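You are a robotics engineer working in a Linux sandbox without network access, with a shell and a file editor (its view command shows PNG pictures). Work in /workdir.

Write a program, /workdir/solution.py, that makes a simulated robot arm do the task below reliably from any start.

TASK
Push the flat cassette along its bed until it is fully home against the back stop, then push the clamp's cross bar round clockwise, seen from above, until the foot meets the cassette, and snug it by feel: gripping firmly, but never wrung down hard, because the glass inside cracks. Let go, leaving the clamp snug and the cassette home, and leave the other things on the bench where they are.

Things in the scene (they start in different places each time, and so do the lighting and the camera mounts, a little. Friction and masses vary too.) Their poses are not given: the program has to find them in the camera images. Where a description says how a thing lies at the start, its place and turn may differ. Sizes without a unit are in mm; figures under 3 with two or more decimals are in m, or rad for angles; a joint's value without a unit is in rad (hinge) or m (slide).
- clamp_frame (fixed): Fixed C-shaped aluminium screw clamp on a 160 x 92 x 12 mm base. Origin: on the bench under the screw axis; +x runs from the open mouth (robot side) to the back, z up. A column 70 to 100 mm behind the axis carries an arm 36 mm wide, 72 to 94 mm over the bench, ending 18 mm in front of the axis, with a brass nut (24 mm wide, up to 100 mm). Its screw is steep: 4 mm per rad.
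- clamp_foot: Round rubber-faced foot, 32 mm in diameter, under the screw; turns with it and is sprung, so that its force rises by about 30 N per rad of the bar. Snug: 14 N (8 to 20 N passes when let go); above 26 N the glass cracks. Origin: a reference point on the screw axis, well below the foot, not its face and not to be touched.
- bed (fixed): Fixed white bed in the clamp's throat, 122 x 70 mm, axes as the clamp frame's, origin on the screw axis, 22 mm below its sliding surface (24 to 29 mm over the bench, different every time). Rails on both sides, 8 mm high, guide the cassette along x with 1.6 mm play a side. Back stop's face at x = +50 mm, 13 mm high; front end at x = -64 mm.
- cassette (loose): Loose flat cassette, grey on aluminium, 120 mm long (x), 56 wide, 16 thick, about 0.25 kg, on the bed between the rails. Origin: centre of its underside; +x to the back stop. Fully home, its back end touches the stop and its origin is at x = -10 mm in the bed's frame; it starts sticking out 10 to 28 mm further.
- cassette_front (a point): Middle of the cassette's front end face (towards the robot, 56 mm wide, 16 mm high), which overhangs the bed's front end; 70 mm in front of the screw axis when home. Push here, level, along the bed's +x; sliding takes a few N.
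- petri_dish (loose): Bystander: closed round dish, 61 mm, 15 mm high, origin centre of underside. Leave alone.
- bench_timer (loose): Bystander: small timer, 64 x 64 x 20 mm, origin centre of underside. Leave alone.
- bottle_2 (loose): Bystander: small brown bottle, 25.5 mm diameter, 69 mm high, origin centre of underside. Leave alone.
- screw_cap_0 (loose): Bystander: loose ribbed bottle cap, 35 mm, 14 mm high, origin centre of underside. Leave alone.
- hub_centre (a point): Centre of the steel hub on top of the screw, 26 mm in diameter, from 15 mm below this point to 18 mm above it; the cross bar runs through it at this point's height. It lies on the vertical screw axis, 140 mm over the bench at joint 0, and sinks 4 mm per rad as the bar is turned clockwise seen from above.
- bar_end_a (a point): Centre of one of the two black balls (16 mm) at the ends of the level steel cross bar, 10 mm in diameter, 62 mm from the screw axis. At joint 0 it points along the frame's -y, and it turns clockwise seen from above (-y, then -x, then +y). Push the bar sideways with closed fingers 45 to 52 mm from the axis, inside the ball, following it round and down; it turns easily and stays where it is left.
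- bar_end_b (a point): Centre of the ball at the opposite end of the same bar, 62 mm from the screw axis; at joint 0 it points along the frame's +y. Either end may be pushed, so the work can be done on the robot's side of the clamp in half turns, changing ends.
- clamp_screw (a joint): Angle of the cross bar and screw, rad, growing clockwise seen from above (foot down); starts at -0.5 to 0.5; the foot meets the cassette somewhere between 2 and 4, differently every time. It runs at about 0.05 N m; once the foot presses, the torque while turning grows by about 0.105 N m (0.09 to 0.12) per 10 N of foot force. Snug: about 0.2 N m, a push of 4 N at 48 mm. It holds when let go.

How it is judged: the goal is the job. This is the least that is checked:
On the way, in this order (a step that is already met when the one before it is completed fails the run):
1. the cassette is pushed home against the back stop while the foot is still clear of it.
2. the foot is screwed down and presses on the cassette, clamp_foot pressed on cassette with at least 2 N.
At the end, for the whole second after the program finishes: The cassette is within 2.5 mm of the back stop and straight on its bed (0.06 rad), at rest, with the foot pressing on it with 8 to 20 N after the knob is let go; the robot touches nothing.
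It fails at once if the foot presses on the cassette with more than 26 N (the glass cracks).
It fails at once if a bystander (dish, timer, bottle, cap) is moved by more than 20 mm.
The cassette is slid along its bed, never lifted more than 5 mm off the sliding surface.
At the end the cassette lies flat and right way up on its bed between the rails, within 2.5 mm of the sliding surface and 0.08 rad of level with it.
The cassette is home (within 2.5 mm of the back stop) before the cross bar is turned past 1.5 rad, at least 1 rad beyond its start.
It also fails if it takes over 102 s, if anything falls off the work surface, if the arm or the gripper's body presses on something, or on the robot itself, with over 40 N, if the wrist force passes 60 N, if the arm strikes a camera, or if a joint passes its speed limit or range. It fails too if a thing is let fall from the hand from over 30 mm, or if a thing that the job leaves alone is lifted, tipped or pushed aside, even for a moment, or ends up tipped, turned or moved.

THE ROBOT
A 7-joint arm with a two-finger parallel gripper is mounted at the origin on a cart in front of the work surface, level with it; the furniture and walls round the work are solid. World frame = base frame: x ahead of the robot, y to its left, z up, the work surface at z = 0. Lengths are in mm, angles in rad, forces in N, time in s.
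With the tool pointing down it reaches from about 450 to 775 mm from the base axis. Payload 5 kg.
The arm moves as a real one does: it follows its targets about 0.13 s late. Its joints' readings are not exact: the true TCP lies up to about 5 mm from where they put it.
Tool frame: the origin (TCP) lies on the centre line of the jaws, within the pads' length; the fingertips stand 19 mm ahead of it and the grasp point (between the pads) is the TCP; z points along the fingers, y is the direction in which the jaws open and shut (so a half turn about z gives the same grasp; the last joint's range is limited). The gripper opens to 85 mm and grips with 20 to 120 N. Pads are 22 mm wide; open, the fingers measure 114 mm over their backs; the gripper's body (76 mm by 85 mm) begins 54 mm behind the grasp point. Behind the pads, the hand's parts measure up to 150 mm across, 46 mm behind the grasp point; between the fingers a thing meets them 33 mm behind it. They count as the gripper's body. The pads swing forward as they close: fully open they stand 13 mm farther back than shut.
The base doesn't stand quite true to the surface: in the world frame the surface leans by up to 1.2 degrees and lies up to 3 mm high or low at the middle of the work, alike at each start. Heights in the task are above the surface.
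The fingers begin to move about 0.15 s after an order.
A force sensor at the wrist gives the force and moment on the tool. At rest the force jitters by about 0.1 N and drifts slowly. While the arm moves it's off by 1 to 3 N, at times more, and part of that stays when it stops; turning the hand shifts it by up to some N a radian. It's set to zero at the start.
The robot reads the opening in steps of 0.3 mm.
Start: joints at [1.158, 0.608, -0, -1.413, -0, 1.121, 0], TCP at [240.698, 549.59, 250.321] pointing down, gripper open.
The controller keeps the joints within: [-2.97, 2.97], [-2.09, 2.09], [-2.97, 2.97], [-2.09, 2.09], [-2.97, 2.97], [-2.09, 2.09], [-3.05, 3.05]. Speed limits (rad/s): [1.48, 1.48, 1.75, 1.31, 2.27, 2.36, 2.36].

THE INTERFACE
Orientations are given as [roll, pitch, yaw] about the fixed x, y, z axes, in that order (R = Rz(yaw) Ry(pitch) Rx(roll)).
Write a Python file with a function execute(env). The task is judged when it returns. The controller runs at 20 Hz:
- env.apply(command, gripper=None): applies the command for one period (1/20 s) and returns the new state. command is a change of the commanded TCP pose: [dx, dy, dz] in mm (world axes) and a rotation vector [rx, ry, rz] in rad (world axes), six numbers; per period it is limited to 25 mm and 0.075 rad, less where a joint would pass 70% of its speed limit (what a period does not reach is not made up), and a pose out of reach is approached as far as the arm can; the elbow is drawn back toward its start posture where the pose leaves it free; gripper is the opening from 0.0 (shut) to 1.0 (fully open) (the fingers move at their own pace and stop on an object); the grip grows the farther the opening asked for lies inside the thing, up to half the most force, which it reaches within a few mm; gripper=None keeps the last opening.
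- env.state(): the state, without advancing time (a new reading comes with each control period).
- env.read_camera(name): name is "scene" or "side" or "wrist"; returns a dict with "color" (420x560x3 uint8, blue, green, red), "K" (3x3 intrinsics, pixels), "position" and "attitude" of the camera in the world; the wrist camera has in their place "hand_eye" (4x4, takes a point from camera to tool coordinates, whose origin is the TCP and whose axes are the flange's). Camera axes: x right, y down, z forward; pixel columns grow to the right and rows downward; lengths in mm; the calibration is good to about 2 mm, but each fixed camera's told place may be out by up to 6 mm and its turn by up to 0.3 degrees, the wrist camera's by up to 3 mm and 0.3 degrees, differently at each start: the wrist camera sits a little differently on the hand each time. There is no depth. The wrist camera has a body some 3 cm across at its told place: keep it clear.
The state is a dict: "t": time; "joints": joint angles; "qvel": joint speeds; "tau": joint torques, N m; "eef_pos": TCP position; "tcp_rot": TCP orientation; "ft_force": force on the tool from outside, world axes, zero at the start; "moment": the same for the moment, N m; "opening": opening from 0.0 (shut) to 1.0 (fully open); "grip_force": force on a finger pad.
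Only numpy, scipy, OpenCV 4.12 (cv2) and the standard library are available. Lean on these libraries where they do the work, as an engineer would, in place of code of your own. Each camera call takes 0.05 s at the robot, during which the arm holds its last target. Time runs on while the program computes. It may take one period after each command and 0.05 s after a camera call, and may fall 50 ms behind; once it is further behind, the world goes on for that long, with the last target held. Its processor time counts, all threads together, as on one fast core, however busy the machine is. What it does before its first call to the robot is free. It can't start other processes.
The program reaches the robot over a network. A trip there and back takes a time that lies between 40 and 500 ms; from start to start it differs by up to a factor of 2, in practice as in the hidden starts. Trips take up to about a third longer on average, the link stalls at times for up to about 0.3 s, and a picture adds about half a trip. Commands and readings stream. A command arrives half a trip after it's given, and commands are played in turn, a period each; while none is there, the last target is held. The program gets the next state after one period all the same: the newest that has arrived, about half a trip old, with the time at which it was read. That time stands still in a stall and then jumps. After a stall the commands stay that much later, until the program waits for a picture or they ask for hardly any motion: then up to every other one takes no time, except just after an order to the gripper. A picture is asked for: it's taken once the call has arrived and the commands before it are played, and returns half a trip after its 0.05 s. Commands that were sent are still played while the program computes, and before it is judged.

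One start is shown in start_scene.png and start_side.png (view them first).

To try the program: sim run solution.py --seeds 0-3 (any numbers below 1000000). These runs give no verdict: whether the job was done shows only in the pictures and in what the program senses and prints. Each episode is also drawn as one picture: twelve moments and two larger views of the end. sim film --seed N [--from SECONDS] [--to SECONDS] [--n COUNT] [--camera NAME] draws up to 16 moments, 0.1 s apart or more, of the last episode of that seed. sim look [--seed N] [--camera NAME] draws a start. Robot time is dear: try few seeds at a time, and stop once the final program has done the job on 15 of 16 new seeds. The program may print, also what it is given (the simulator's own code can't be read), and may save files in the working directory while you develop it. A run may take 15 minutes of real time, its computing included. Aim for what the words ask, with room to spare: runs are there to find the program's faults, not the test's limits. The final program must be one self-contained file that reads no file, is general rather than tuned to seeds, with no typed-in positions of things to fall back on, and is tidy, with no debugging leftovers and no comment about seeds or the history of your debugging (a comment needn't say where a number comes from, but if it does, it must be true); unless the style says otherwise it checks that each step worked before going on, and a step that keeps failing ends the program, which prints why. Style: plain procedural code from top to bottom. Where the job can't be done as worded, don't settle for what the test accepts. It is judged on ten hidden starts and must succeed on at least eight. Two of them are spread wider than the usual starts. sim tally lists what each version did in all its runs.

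View /workdir/start_scene.png

View /workdir/start_side.png

```bash
cd /workdir; ls -la; sim --help; sim run --help; sim look --help; sim film --help; nproc; python3 -V
```

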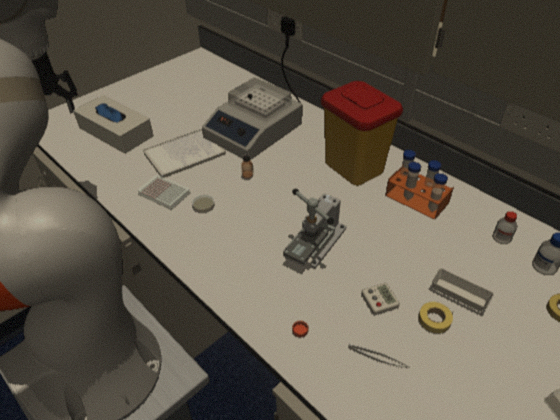

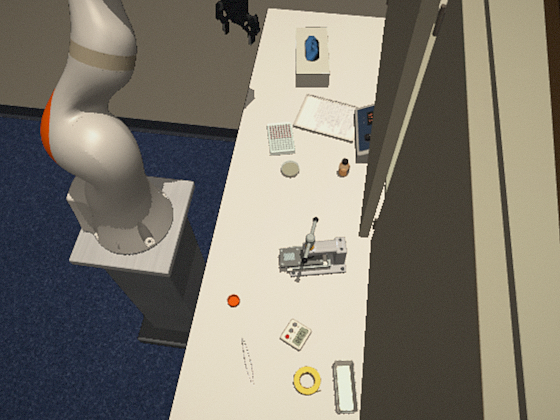

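```text
total 788
drwxr-xr-x  3 agent agent   4096 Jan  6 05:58 .
drwxr-xr-x 23 root  root    4096 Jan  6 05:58 ..
drwxr-xr-x  2 agent agent   4096 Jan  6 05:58 pics
-rw-r--r--  1 agent agent 408524 Jan  1  1970 start_scene.png
-rw-r--r--  1 agent agent 383316 Jan  1  1970 start_side.png
usage: sim [-h] {run,look,film,tally} ...

positional arguments:
  {run,look,film,tally}

options:
  -h, --help            show this help message and exit
usage: sim run [-h] [--seeds SEEDS] [--film] program

positional arguments:
  program

options:
  -h, --help     show this help message and exit
  --seeds SEEDS
  --film
usage: sim look [-h] [--seed SEED] [--camera CAMERA]

options:
  -h, --help       show this help message and exit
  --seed SEED
  --camera CAMERA
usage: sim film [-h] [--seed SEED] [--from START] [--to STOP] [--n N]
                [--camera CAMERA]

options:
  -h, --help       show this help message and exit
  --seed SEED
  --from START
  --to STOP
  --n N
  --camera CAMERA
4
Python 3.13.15
```

```bash
cd /workdir; for s in 1 2 3; do sim look --seed $s; done; sim look --seed 1 --camera wrist; ls pics; sim tally
```

```text
picture: /workdir/pics/look_1.png
picture: /workdir/pics/look_2.png
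picture: /workdir/pics/look_3.png
picture: /workdir/pics/look_4.png
look_1.png
look_2.png
look_3.png
look_4.png
no runs yet
```

View /workdir/pics/look_1.png

View /workdir/pics/look_2.png

View /workdir/pics/look_3.png

View /workdir/pics/look_4.png

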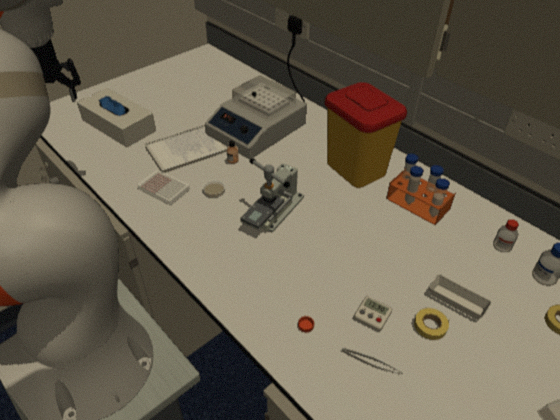

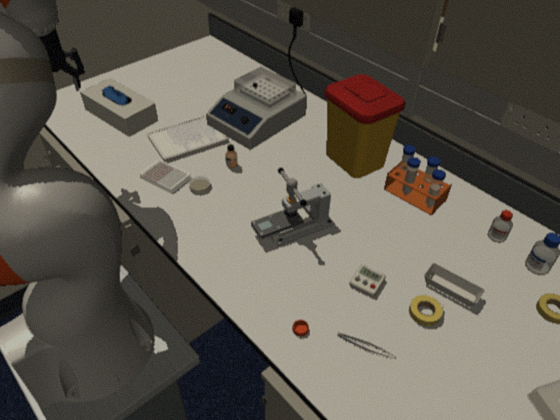

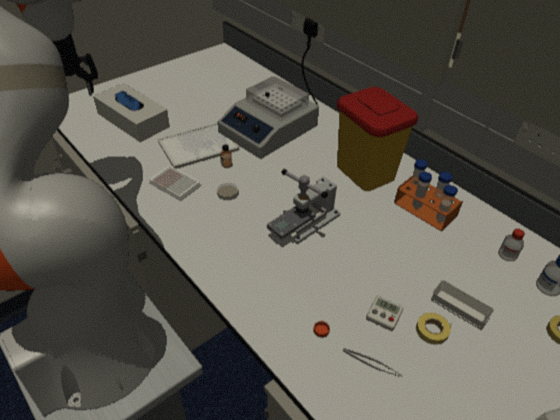

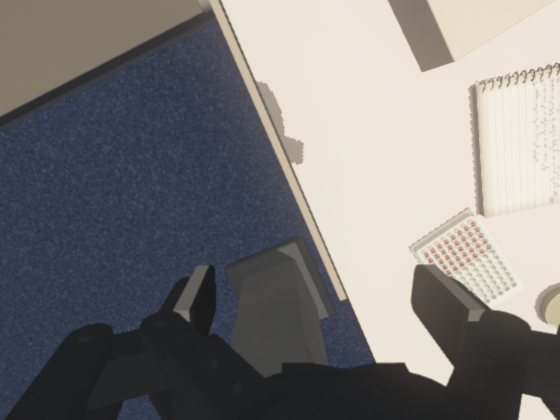

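```bash
cd /workdir; mkdir -p dev; cat > dev/probe0.py <<'E'
import numpy as np, cv2, pickle, time
def execute(env):
    np.set_printoptions(precision=3, suppress=True)
    s=env.state(); print(s)
    out={}
    for n in ("scene","side","wrist"):
        c=env.read_camera(n); out[n]=c
        print(n,{k:v for k,v in c.items() if k!='color'}, env.state()['t'])
    pickle.dump((s,out),open('/workdir/dev/p0_%d.pkl'%int(time.time()*10),'wb'))
E
sim run dev/probe0.py --seeds 1; ls dev pics
```

```text
seed 1: ran (2.06 s)
  peaks (forces smoothed over 0.04 s; joint_speed as a share of its limit): {'wrist_N': 0.04, 'joint_speed': 0.0}
  printed:
    {'t': 0.0, 'joints': array([ 1.158,  0.608,  0.   , -1.413,  0.   ,  1.121, -0.   ]), 'qvel': array([-0.003, -0.   ,  0.004,  0.003,  0.002,  0.002,  0.002]), 'tau': array([  0.791, -57.884,  -0.15 ,  23.986,  -0.606,  -0.014,   0.006]), 'eef_pos': array([240.696, 549.588, 250.318]), 'tcp_rot': array([-3.142,  0.   ,  1.158]), 'ft_force': array([0., 0., 0.]), 'moment': array([ 0.004, -0.009,  0.003]), 'grip_force': 0.0, 'opening': 1.001592505854801}
    scene {'K': array([[497.149,   0.   , 273.499],
           [  0.   , 497.149, 211.916],
           [  0.   ,   0.   ,   1.   ]]), 'position': array([ -69.687, -610.345,  912.607]), 'attitude': array([-2.339, -0.013, -0.727])} 0.1917
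    side {'K': array([[485.076,   0.   , 283.925],
           [  0.   , 485.076, 215.124],
           [  0.   ,   0.   ,   1.   ]]), 'position': array([ 574.836, -594.634, 1297.685]), 'attitude': array([-2.693,  0.001,  0.189])} 0.4167
    wrist {'K': array([[328.896,   0.   , 273.858],
           [  0.   , 328.896, 209.704],
           [  0.   ,   0.   ,   1.   ]]), 'hand_eye': array([[  -0.   ,   -0.963,   -0.27 ,   68.069],
           [   1.   ,    0.   ,   -0.001,  -20.436],
           [   0.001,   -0.27 ,    0.963, -123.941],
           [   0.   ,    0.   ,    0.   ,    1.   ]])} 0.65
1 run
dev:
p0_17992151748.pkl
probe0.py

pics:
look_1.png
look_2.png
look_3.png
look_4.png
```

```bash
cd /workdir; cat > dev/g.py <<'E'
import numpy as np, cv2, pickle, glob
from scipy.spatial.transform import Rotation as Ro
s,o=pickle.load(open(glob.glob('dev/p0_*')[0],'rb'))
def ray(n,u,v):
    c=o[n];return c['position'],Ro.from_euler('xyz',c['attitude']).apply(np.linalg.solve(c['K'],[u,v,1]))
def hit(n,u,v,z):
    p,d=ray(n,u,v);return (p+d*(z-p[2])/d[2]).round()
for u,v in [(270,215),(310,245),(290,228),(305,225),(306,324),(372,312),(213,188),(232,160),(360,180),(200,310),(400,190)]: print(u,v,hit('scene',u,v,0))
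print(hit('side',361,400,0),hit('side',383,50,0),hit('side',361,400,450),hit('side',361,400,600))
cv2.imwrite('dev/a.png',cv2.resize(np.hstack([o['scene']['color'],o['side']['color']]),None,fx=1.7,fy=1.7,interpolation=cv2.INTER_CUBIC))
E
python3 dev/g.py
```

View /workdir/dev/a.png

```text
270 215 [553.  85.   0.]
310 245 [558. -60.   0.]
290 228 [560.  15.   0.]
305 225 [597.  -2.   0.]
306 324 [ 390. -217.    0.]
372 312 [ 521. -290.    0.]
213 188 [504. 268.   0.]
232 160 [622. 333.  -0.]
360 180 [840.  24.   0.]
200 310 [240. -38.  -0.]
400 190 [892. -78.   0.]
[ 743. -450.    0.] [680. 724.   0.] [ 685. -500.  450.] [ 665. -517.  600.]
```

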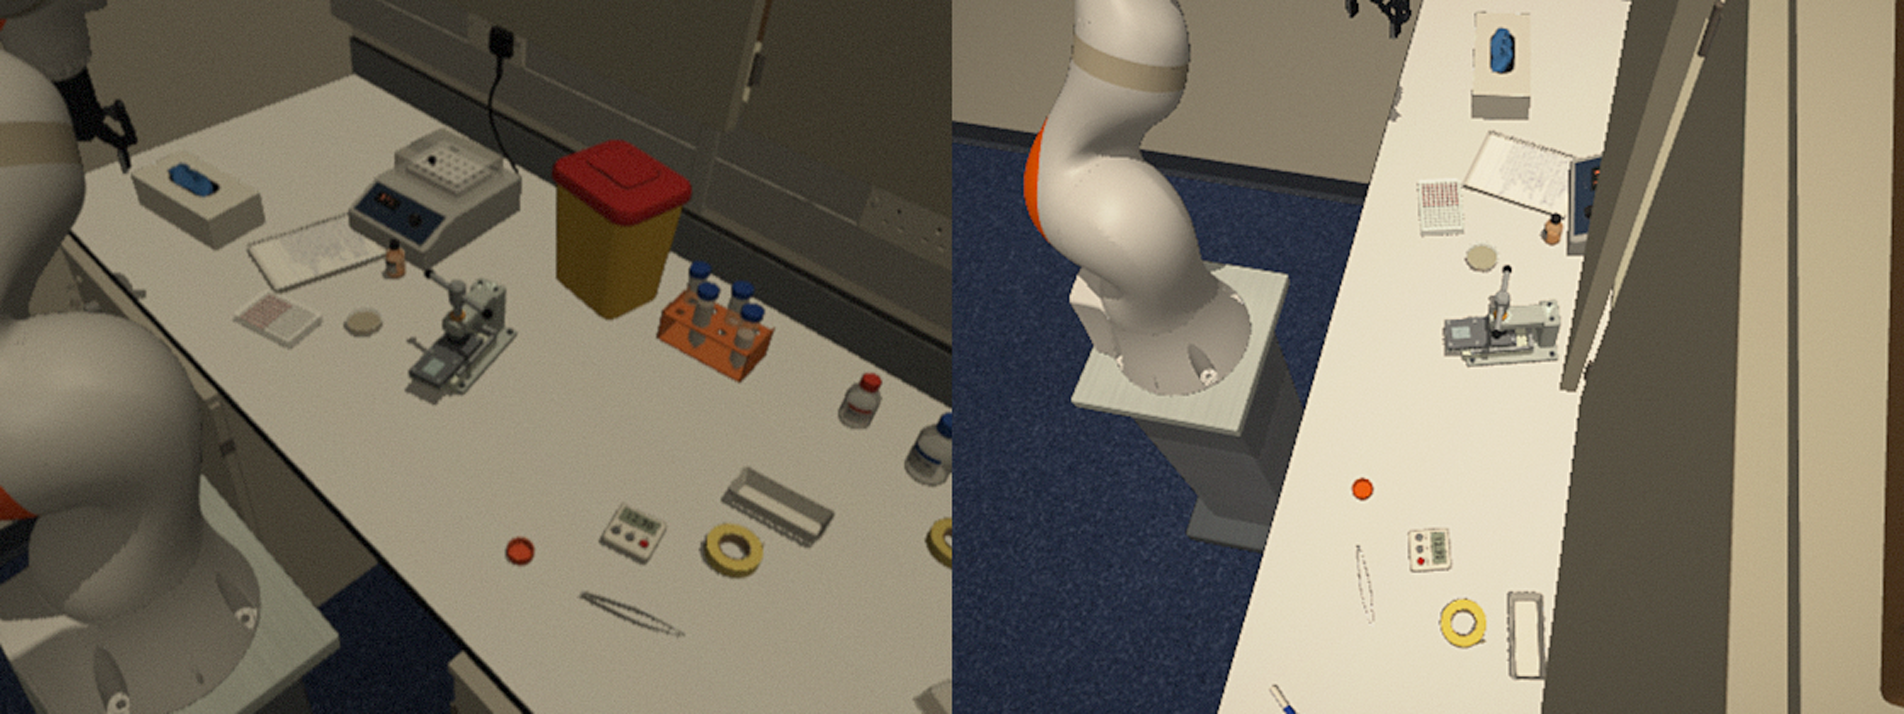

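```bash
cd /workdir; cat >> dev/g.py <<'E'
def tri(a,b):
    A=np.zeros((3,3));B=np.zeros(3);rs=[ray('scene',*a),ray('side',*b)]
    for p,d in rs:
        d=d/np.linalg.norm(d);M=np.eye(3)-np.outer(d,d);A+=M;B+=M@p
    x=np.linalg.solve(A,B);return x.round(),[np.linalg.norm(np.cross(x-p,d/np.linalg.norm(d))).round(1) for p,d in rs]
print(tri((446,41),(447,18)),tri((415,105),(365,228)),tri((287,184),(322,197)),tri((252,160),(326,158)))
for uv in [(347,415),(368,230),(398,5),(465,415),(470,100),(492,400),(495,20)]: print(uv,[hit('side',*uv,z) for z in (0,500,900)])
f=lambda im:(255*(im/255.)**0.5).astype(np.uint8)
cv2.imwrite('dev/a.png',cv2.resize(np.hstack([f(o['scene']['color'][:250,280:]),f(o['side']['color'][:250,280:])]),None,fx=3,fy=3,interpolation=cv2.INTER_CUBIC))
E
python3 dev/g.py | tail -8
```

View /workdir/dev/a.png

```text
(array([697., -99., 662.]), [np.float64(161.9), np.float64(161.9)]) (array([ 659., -186.,  423.]), [np.float64(7.1), np.float64(7.1)]) (array([559.,  29., 138.]), [np.float64(2.5), np.float64(2.5)]) (array([551., 150., 143.]), [np.float64(1.9), np.float64(1.9)])
(347, 415) [array([ 713., -492.,    0.]), array([ 660., -531.,  500.]), array([ 617., -563.,  900.])]
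(368, 230) [array([707.,  18.,   0.]), array([ 656., -218.,  500.]), array([ 615., -407.,  900.])]
(398, 5) [array([713., 958.,   0.]), array([660., 360., 500.]), array([ 617., -119.,  900.])]
(465, 415) [array([1000., -437.,    0.]), array([ 836., -498.,  500.]), array([ 705., -546.,  900.])]
(470, 100) [array([989., 556.,   0.]), array([829., 113., 500.]), array([ 702., -242.,  900.])]
(492, 400) [array([1066., -389.,    0.]), array([ 876., -468.,  500.]), array([ 725., -532.,  900.])]
(495, 20) [array([1070.,  947.,    0.]), array([879., 353., 500.]), array([ 727., -122.,  900.])]
```

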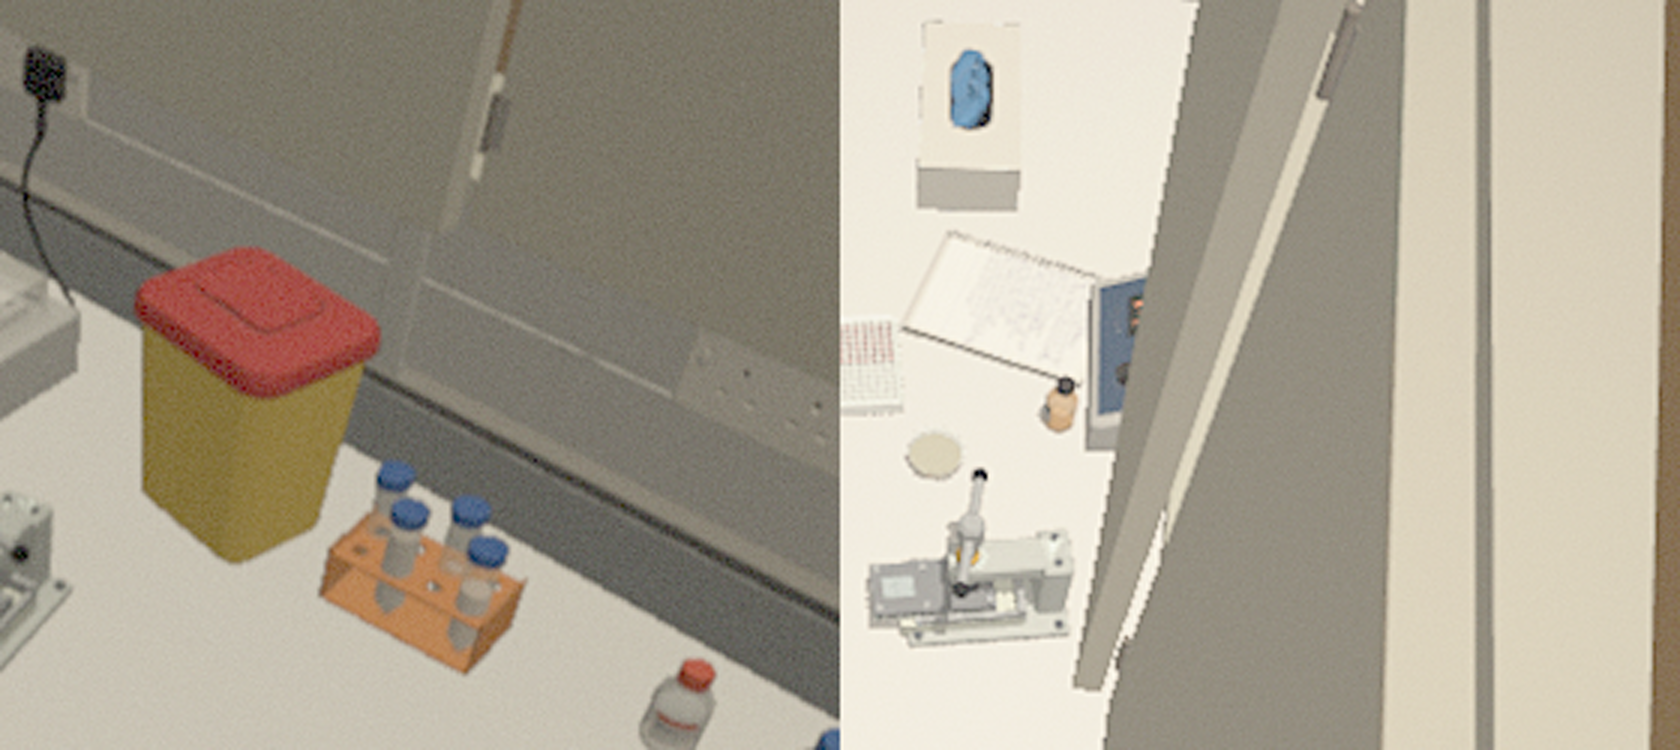

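```bash
cd /workdir; cat > dev/probe1.py <<'E'
import numpy as np, cv2, pickle, time
from scipy.spatial.transform import Rotation as Ro
def execute(env):
    log=[];pics=[]
    s=env.state(); P=[s['eef_pos'].copy(),Ro.from_euler('xyz',s['tcp_rot'])]
    def ap(p,R,g=0.0):
        s=env.apply(np.r_[p-P[0],(R*P[1].inv()).as_rotvec()],g);P[0]=p;P[1]=R;log.append((dict(s),p.copy()))
    def mv(p,R,v=250,w=0.7):
        p=np.array(p,float);p0,R0=P;rv=(R*R0.inv()).as_rotvec()
        n=int(np.ceil(20*1.5*max(np.linalg.norm(p-p0)/v,np.linalg.norm(rv)/w,0.1)))
        for i in range(1,n+1):
            u=i/n;u=u*u*(3-2*u);ap(p0+u*(p-p0),Ro.from_rotvec(rv*u)*R0)
    def hold(n):
        for i in range(n):ap(*P)
    def tool(yaw,tilt): return Ro.from_euler('z',yaw)*Ro.from_euler('y',-tilt)*Ro.from_euler('x',np.pi)
    def pic():
        hold(10);c=env.read_camera('wrist');hold(2);s=env.state();pics.append((c,dict(s)));print(s['t'],s['eef_pos']-P[0],s['ft_force'],s['joints'].round(2))
    mv([520,0,270],tool(0,0.15));pic()
    mv([520,90,215],tool(0,0.15));pic()
    mv([480,90,200],tool(0,0.45));pic()
    mv([520,0,215],tool(0.6,0.3));pic()
    mv([520,170,215],tool(-0.6,0.3));pic()
    mv([520,90,200],tool(0,0));pic()
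    for v in (5,15,40):
        for d in ([0,1,0],[0,-1,0],[1,0,0],[-1,0,0]):
            for i in range(20): ap(P[0]+np.array(d)*v/20,P[1])
            hold(15)
    pickle.dump((log,pics),open('/workdir/dev/p1.pkl','wb'))
E
sim run dev/probe1.py --seeds 1; python3 -c "
import pickle,cv2,numpy as np
log,p=pickle.load(open('dev/p1.pkl','rb'))
im=[c['color'] for c,s in p]
cv2.imwrite('dev/a.png',np.vstack([np.hstack(im[:3]),np.hstack(im[3:])]))
"; python3 -c "import matplotlib; print('mpl')"
```

View /workdir/dev/a.png

```text
seed 1: stopped at 34.36 s: the arm or the gripper's body pressed on something with over 40 N (arm wrist2 on wall_cabinet_left_c18) (34.36 s)
  peaks (forces smoothed over 0.04 s; joint_speed as a share of its limit): {'wrist_N': 2.96, 'joint_speed': 0.6}
  printed:
    4.575 [ 0.00076642 -0.01542256  0.0060097 ] [-0.87588667  0.41616231 -0.21215294] [ 0.2   0.34 -0.25 -1.79  0.11  0.87 -0.09]
    6.1417 [ 0.0088413  -0.02275064  0.0060568 ] [-1.32588261  0.0234223   0.10735763] [ 0.3   0.43 -0.15 -1.82  0.05  0.75  0.14]
    7.7 [23.94306372  5.86708885  6.59178005] [-1.31834418 -0.14454661 -0.20236072] [ 0.45  0.33 -0.24 -2.09 -0.1   0.31  0.33]
    9.95 [23.3840266   5.76832183  6.19962331] [-0.66254454  0.11603927 -0.13447587] [-0.23  0.42  0.19 -1.84  0.15  0.67 -0.77]
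    13.4417 [23.40210459  5.6785958   6.20505938] [-1.21703181  0.4681921  -0.26151704] [ 0.63  0.52 -0.27 -1.69 -0.15  0.8   1.1 ]
    15.7667 [23.38548973  5.70865573  6.19635952] [-0.58511085  0.26156924 -0.24844291] [ 0.17  0.57  0.01 -1.6  -0.01  0.99  0.18]
seed 1 drawn, picture: /workdir/pics/film_2_1.png
1 run
Traceback (most recent call last):
  File "<string>", line 3, in <module>
    log,p=pickle.load(open('dev/p1.pkl','rb'))
                      ~~~~^^^^^^^^^^^^^^^^^^^
FileNotFoundError: [Errno 2] No such file or directory: 'dev/p1.pkl'
Traceback (most recent call last):
  File "<string>", line 1, in <module>
    import matplotlib; print('mpl')
    ^^^^^^^^^^^^^^^^^
ModuleNotFoundError: No module named 'matplotlib'
```

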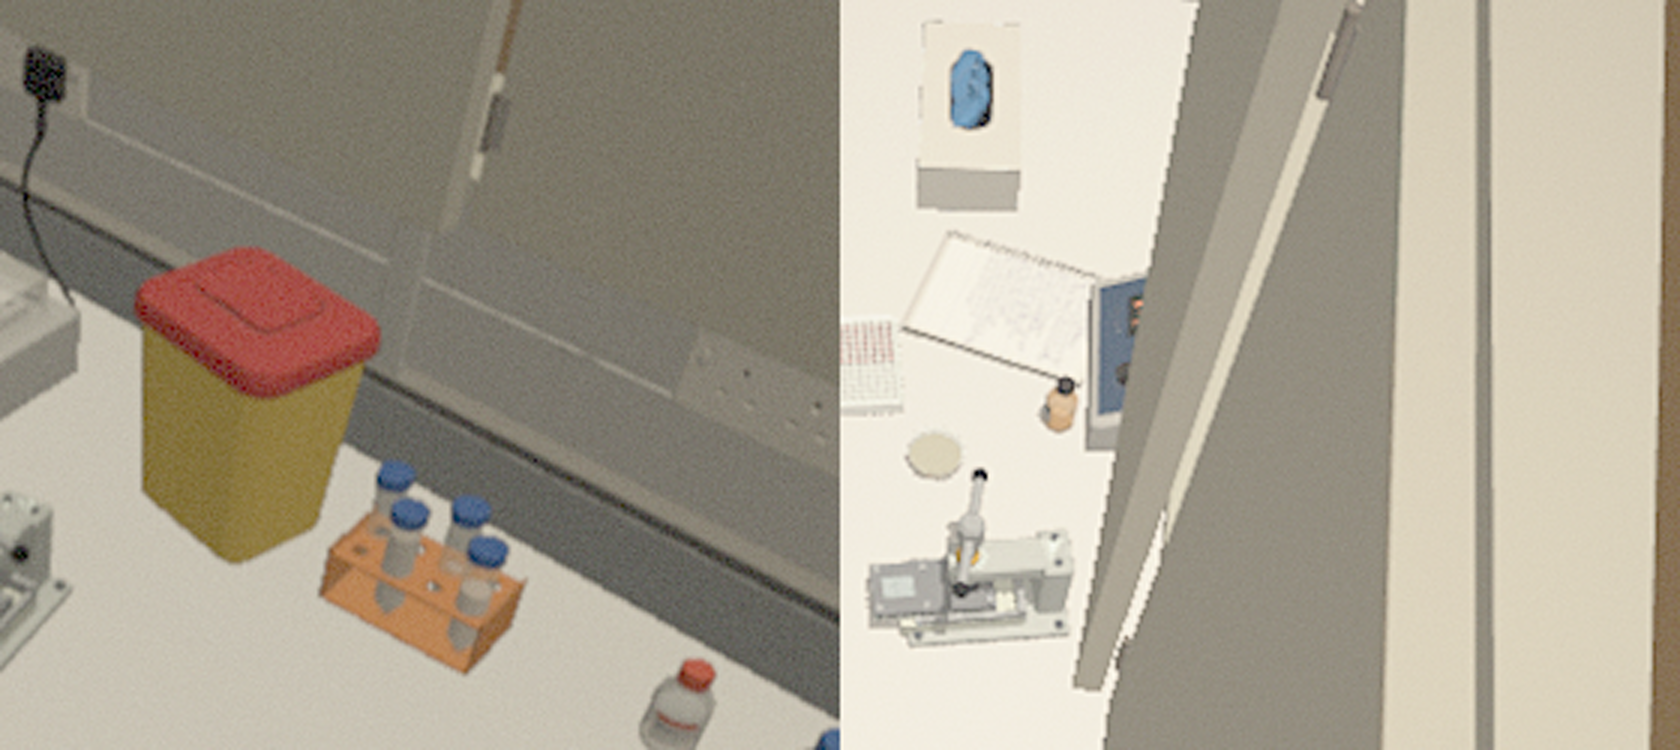

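View /workdir/pics/film_2_1.png

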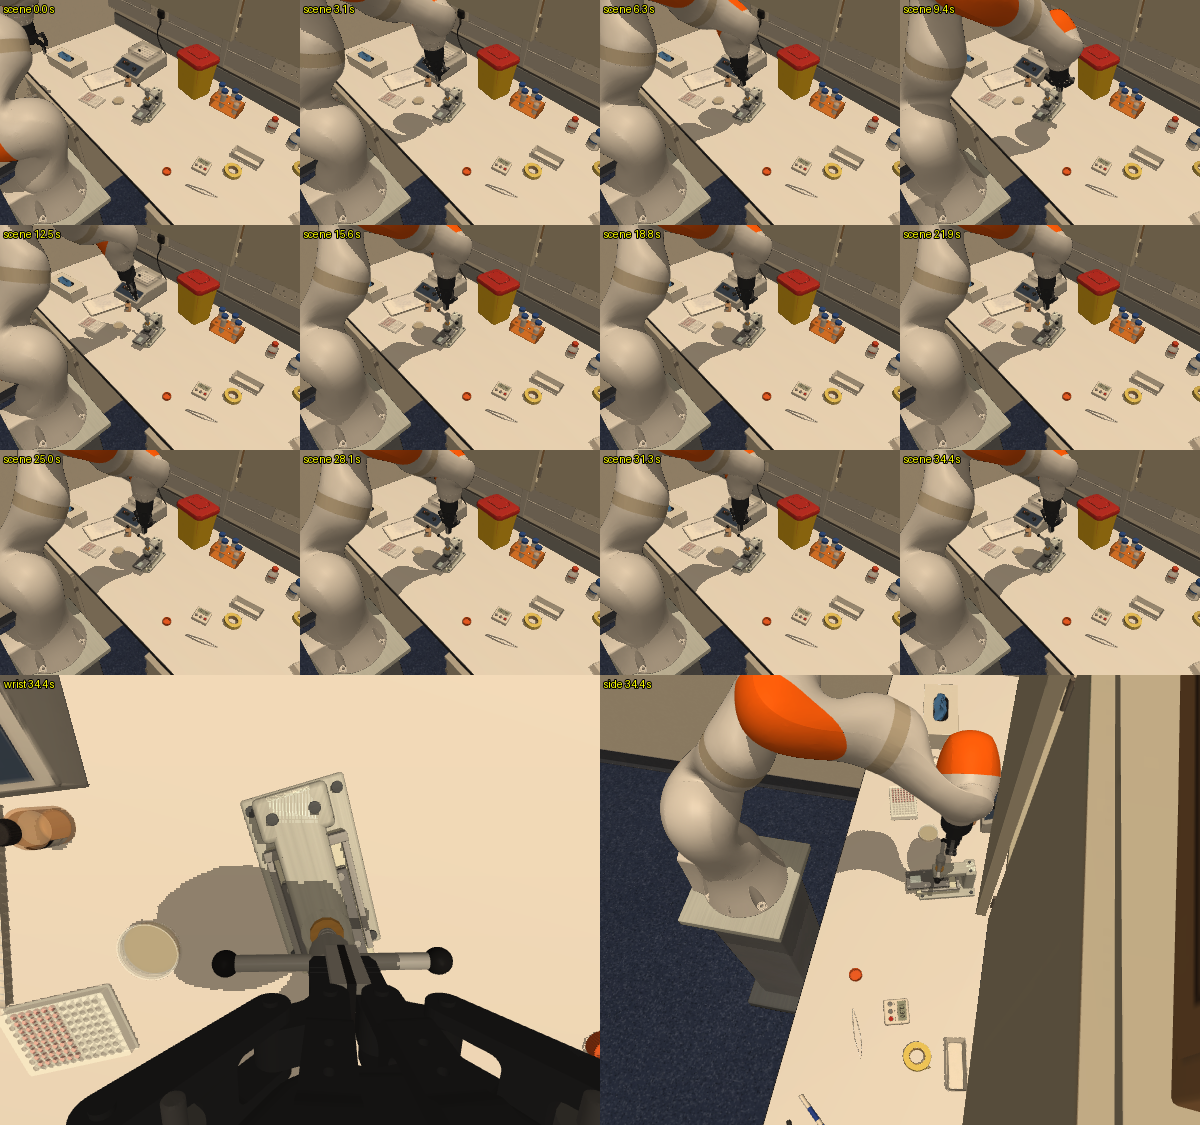

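```bash
cd /workdir; python3 - <<'E'
s=open('dev/probe1.py').read()
a=s.index("    mv([520,0,270]");b=s.index("    for v in")
s=s[:a]+"""    mv([520,0,270],tool(0,0.15));pic()
    mv([520,90,215],tool(0,0.15));pic()
    mv([510,90,215],tool(0,0.33));pic()
    mv([520,20,215],tool(0.6,0.3));pic()
    mv([500,170,215],tool(-0.6,0.3));pic()
    mv([470,90,200],tool(0,0.15));pic()
"""+s[b:].replace("(5,15,40)","(5,20)")
open('dev/probe1.py','w').write(s)
E
sim run dev/probe1.py --seeds 1; python3 -c "
import pickle,cv2,numpy as np
log,p=pickle.load(open('dev/p1.pkl','rb'))
im=[c['color'] for c,s in p]
cv2.imwrite('dev/a.png',np.vstack([np.hstack(im[:3]),np.hstack(im[3:])]))
"
cat > dev/plot.py <<'E'
import numpy as np, cv2
def plot(panels,fn,W=1500,H=260):
    ims=[];cols=[(0,0,220),(0,150,0),(220,0,0),(0,0,0),(200,0,200),(0,160,200)]
    for title,x,ys in panels:
        im=np.full((H,W,3),255,np.uint8);x=np.asarray(x);ys=np.asarray(ys).reshape(len(x),-1)
        lo,hi=np.nanmin(ys),np.nanmax(ys)+1e-9;x0,x1=x.min(),x.max()
        X=lambda v:60+(v-x0)/(x1-x0)*(W-70);Y=lambda v:H-20-(v-lo)/(hi-lo)*(H-35)
        def ticks(a,b,n):
            st=10**np.floor(np.log10((b-a)/n));st*=min([m for m in (1,2,5,10) if (b-a)/(st*m)<=n]);return np.arange(np.ceil(a/st)*st,b,st)
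        for v in ticks(lo,hi,10):cv2.line(im,(60,int(Y(v))),(W,int(Y(v))),(220,)*3);cv2.putText(im,'%.3g'%round(v,6),(2,int(Y(v))+4),0,.4,(0,0,0))
        for v in ticks(x0,x1,30):cv2.line(im,(int(X(v)),0),(int(X(v)),H-20),(220,)*3);cv2.putText(im,'%.3g'%round(v,6),(int(X(v))-8,H-5),0,.4,(0,0,0))
        for k in range(ys.shape[1]):cv2.polylines(im,[np.c_[X(x),Y(ys[:,k])].astype(np.int32)],False,cols[k%6],1,cv2.LINE_AA)
        cv2.putText(im,title,(70,14),0,.5,(0,0,0));ims.append(im)
    cv2.imwrite(fn,np.vstack(ims))
E
python3 -c "
import pickle,numpy as np,sys
sys.path.insert(0,'dev');from plot import plot
log,p=pickle.load(open('dev/p1.pkl','rb'))
g=lambda k:np.array([s[k] for s,_ in log]);t=g('t')
plot([('F',t,g('ft_force')),('M',t,g('moment')),('v',t[1:],np.diff([c for _,c in log],axis=0)*20),('qv',t,g('qvel'))],'dev/b.png')"
```

View /workdir/dev/a.png

View /workdir/dev/b.png

```text
seed 1: ran (30.91 s)
  peaks (forces smoothed over 0.04 s; joint_speed as a share of its limit): {'wrist_N': 1.91, 'joint_speed': 0.52}
  printed:
    4.575 [ 0.00076642 -0.01542256  0.0060097 ] [-0.87588667  0.41616231 -0.21215294] [ 0.2   0.34 -0.25 -1.79  0.11  0.87 -0.09]
    6.1417 [ 0.0088413  -0.02275064  0.0060568 ] [-1.32588261  0.0234223   0.10735763] [ 0.3   0.43 -0.15 -1.82  0.05  0.75  0.14]
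    7.425 [-0.00015516  0.00194322  0.00179984] [-0.62136035  0.20784405 -0.23205528] [ 0.36  0.34 -0.17 -1.99 -0.02  0.49  0.22]
    9.6417 [0.00098838 0.04199618 0.00309131] [-0.21653934 -0.17087164 -0.1164326 ] [-0.2   0.38  0.16 -1.93  0.21  0.61 -0.81]
    13.1417 [ 0.02132628 -0.04781379  0.00638227] [-1.39047431  0.83791547  0.56474498] [ 0.73  0.46 -0.34 -1.84 -0.17  0.73  1.16]
    15.4333 [0.001106   0.00380413 0.00237568] [-0.89105311  0.23534731  0.08280327] [ 0.25  0.36 -0.05 -1.97 -0.02  0.66  0.22]
seed 1 drawn, picture: /workdir/pics/film_3_1.png
1 run
```

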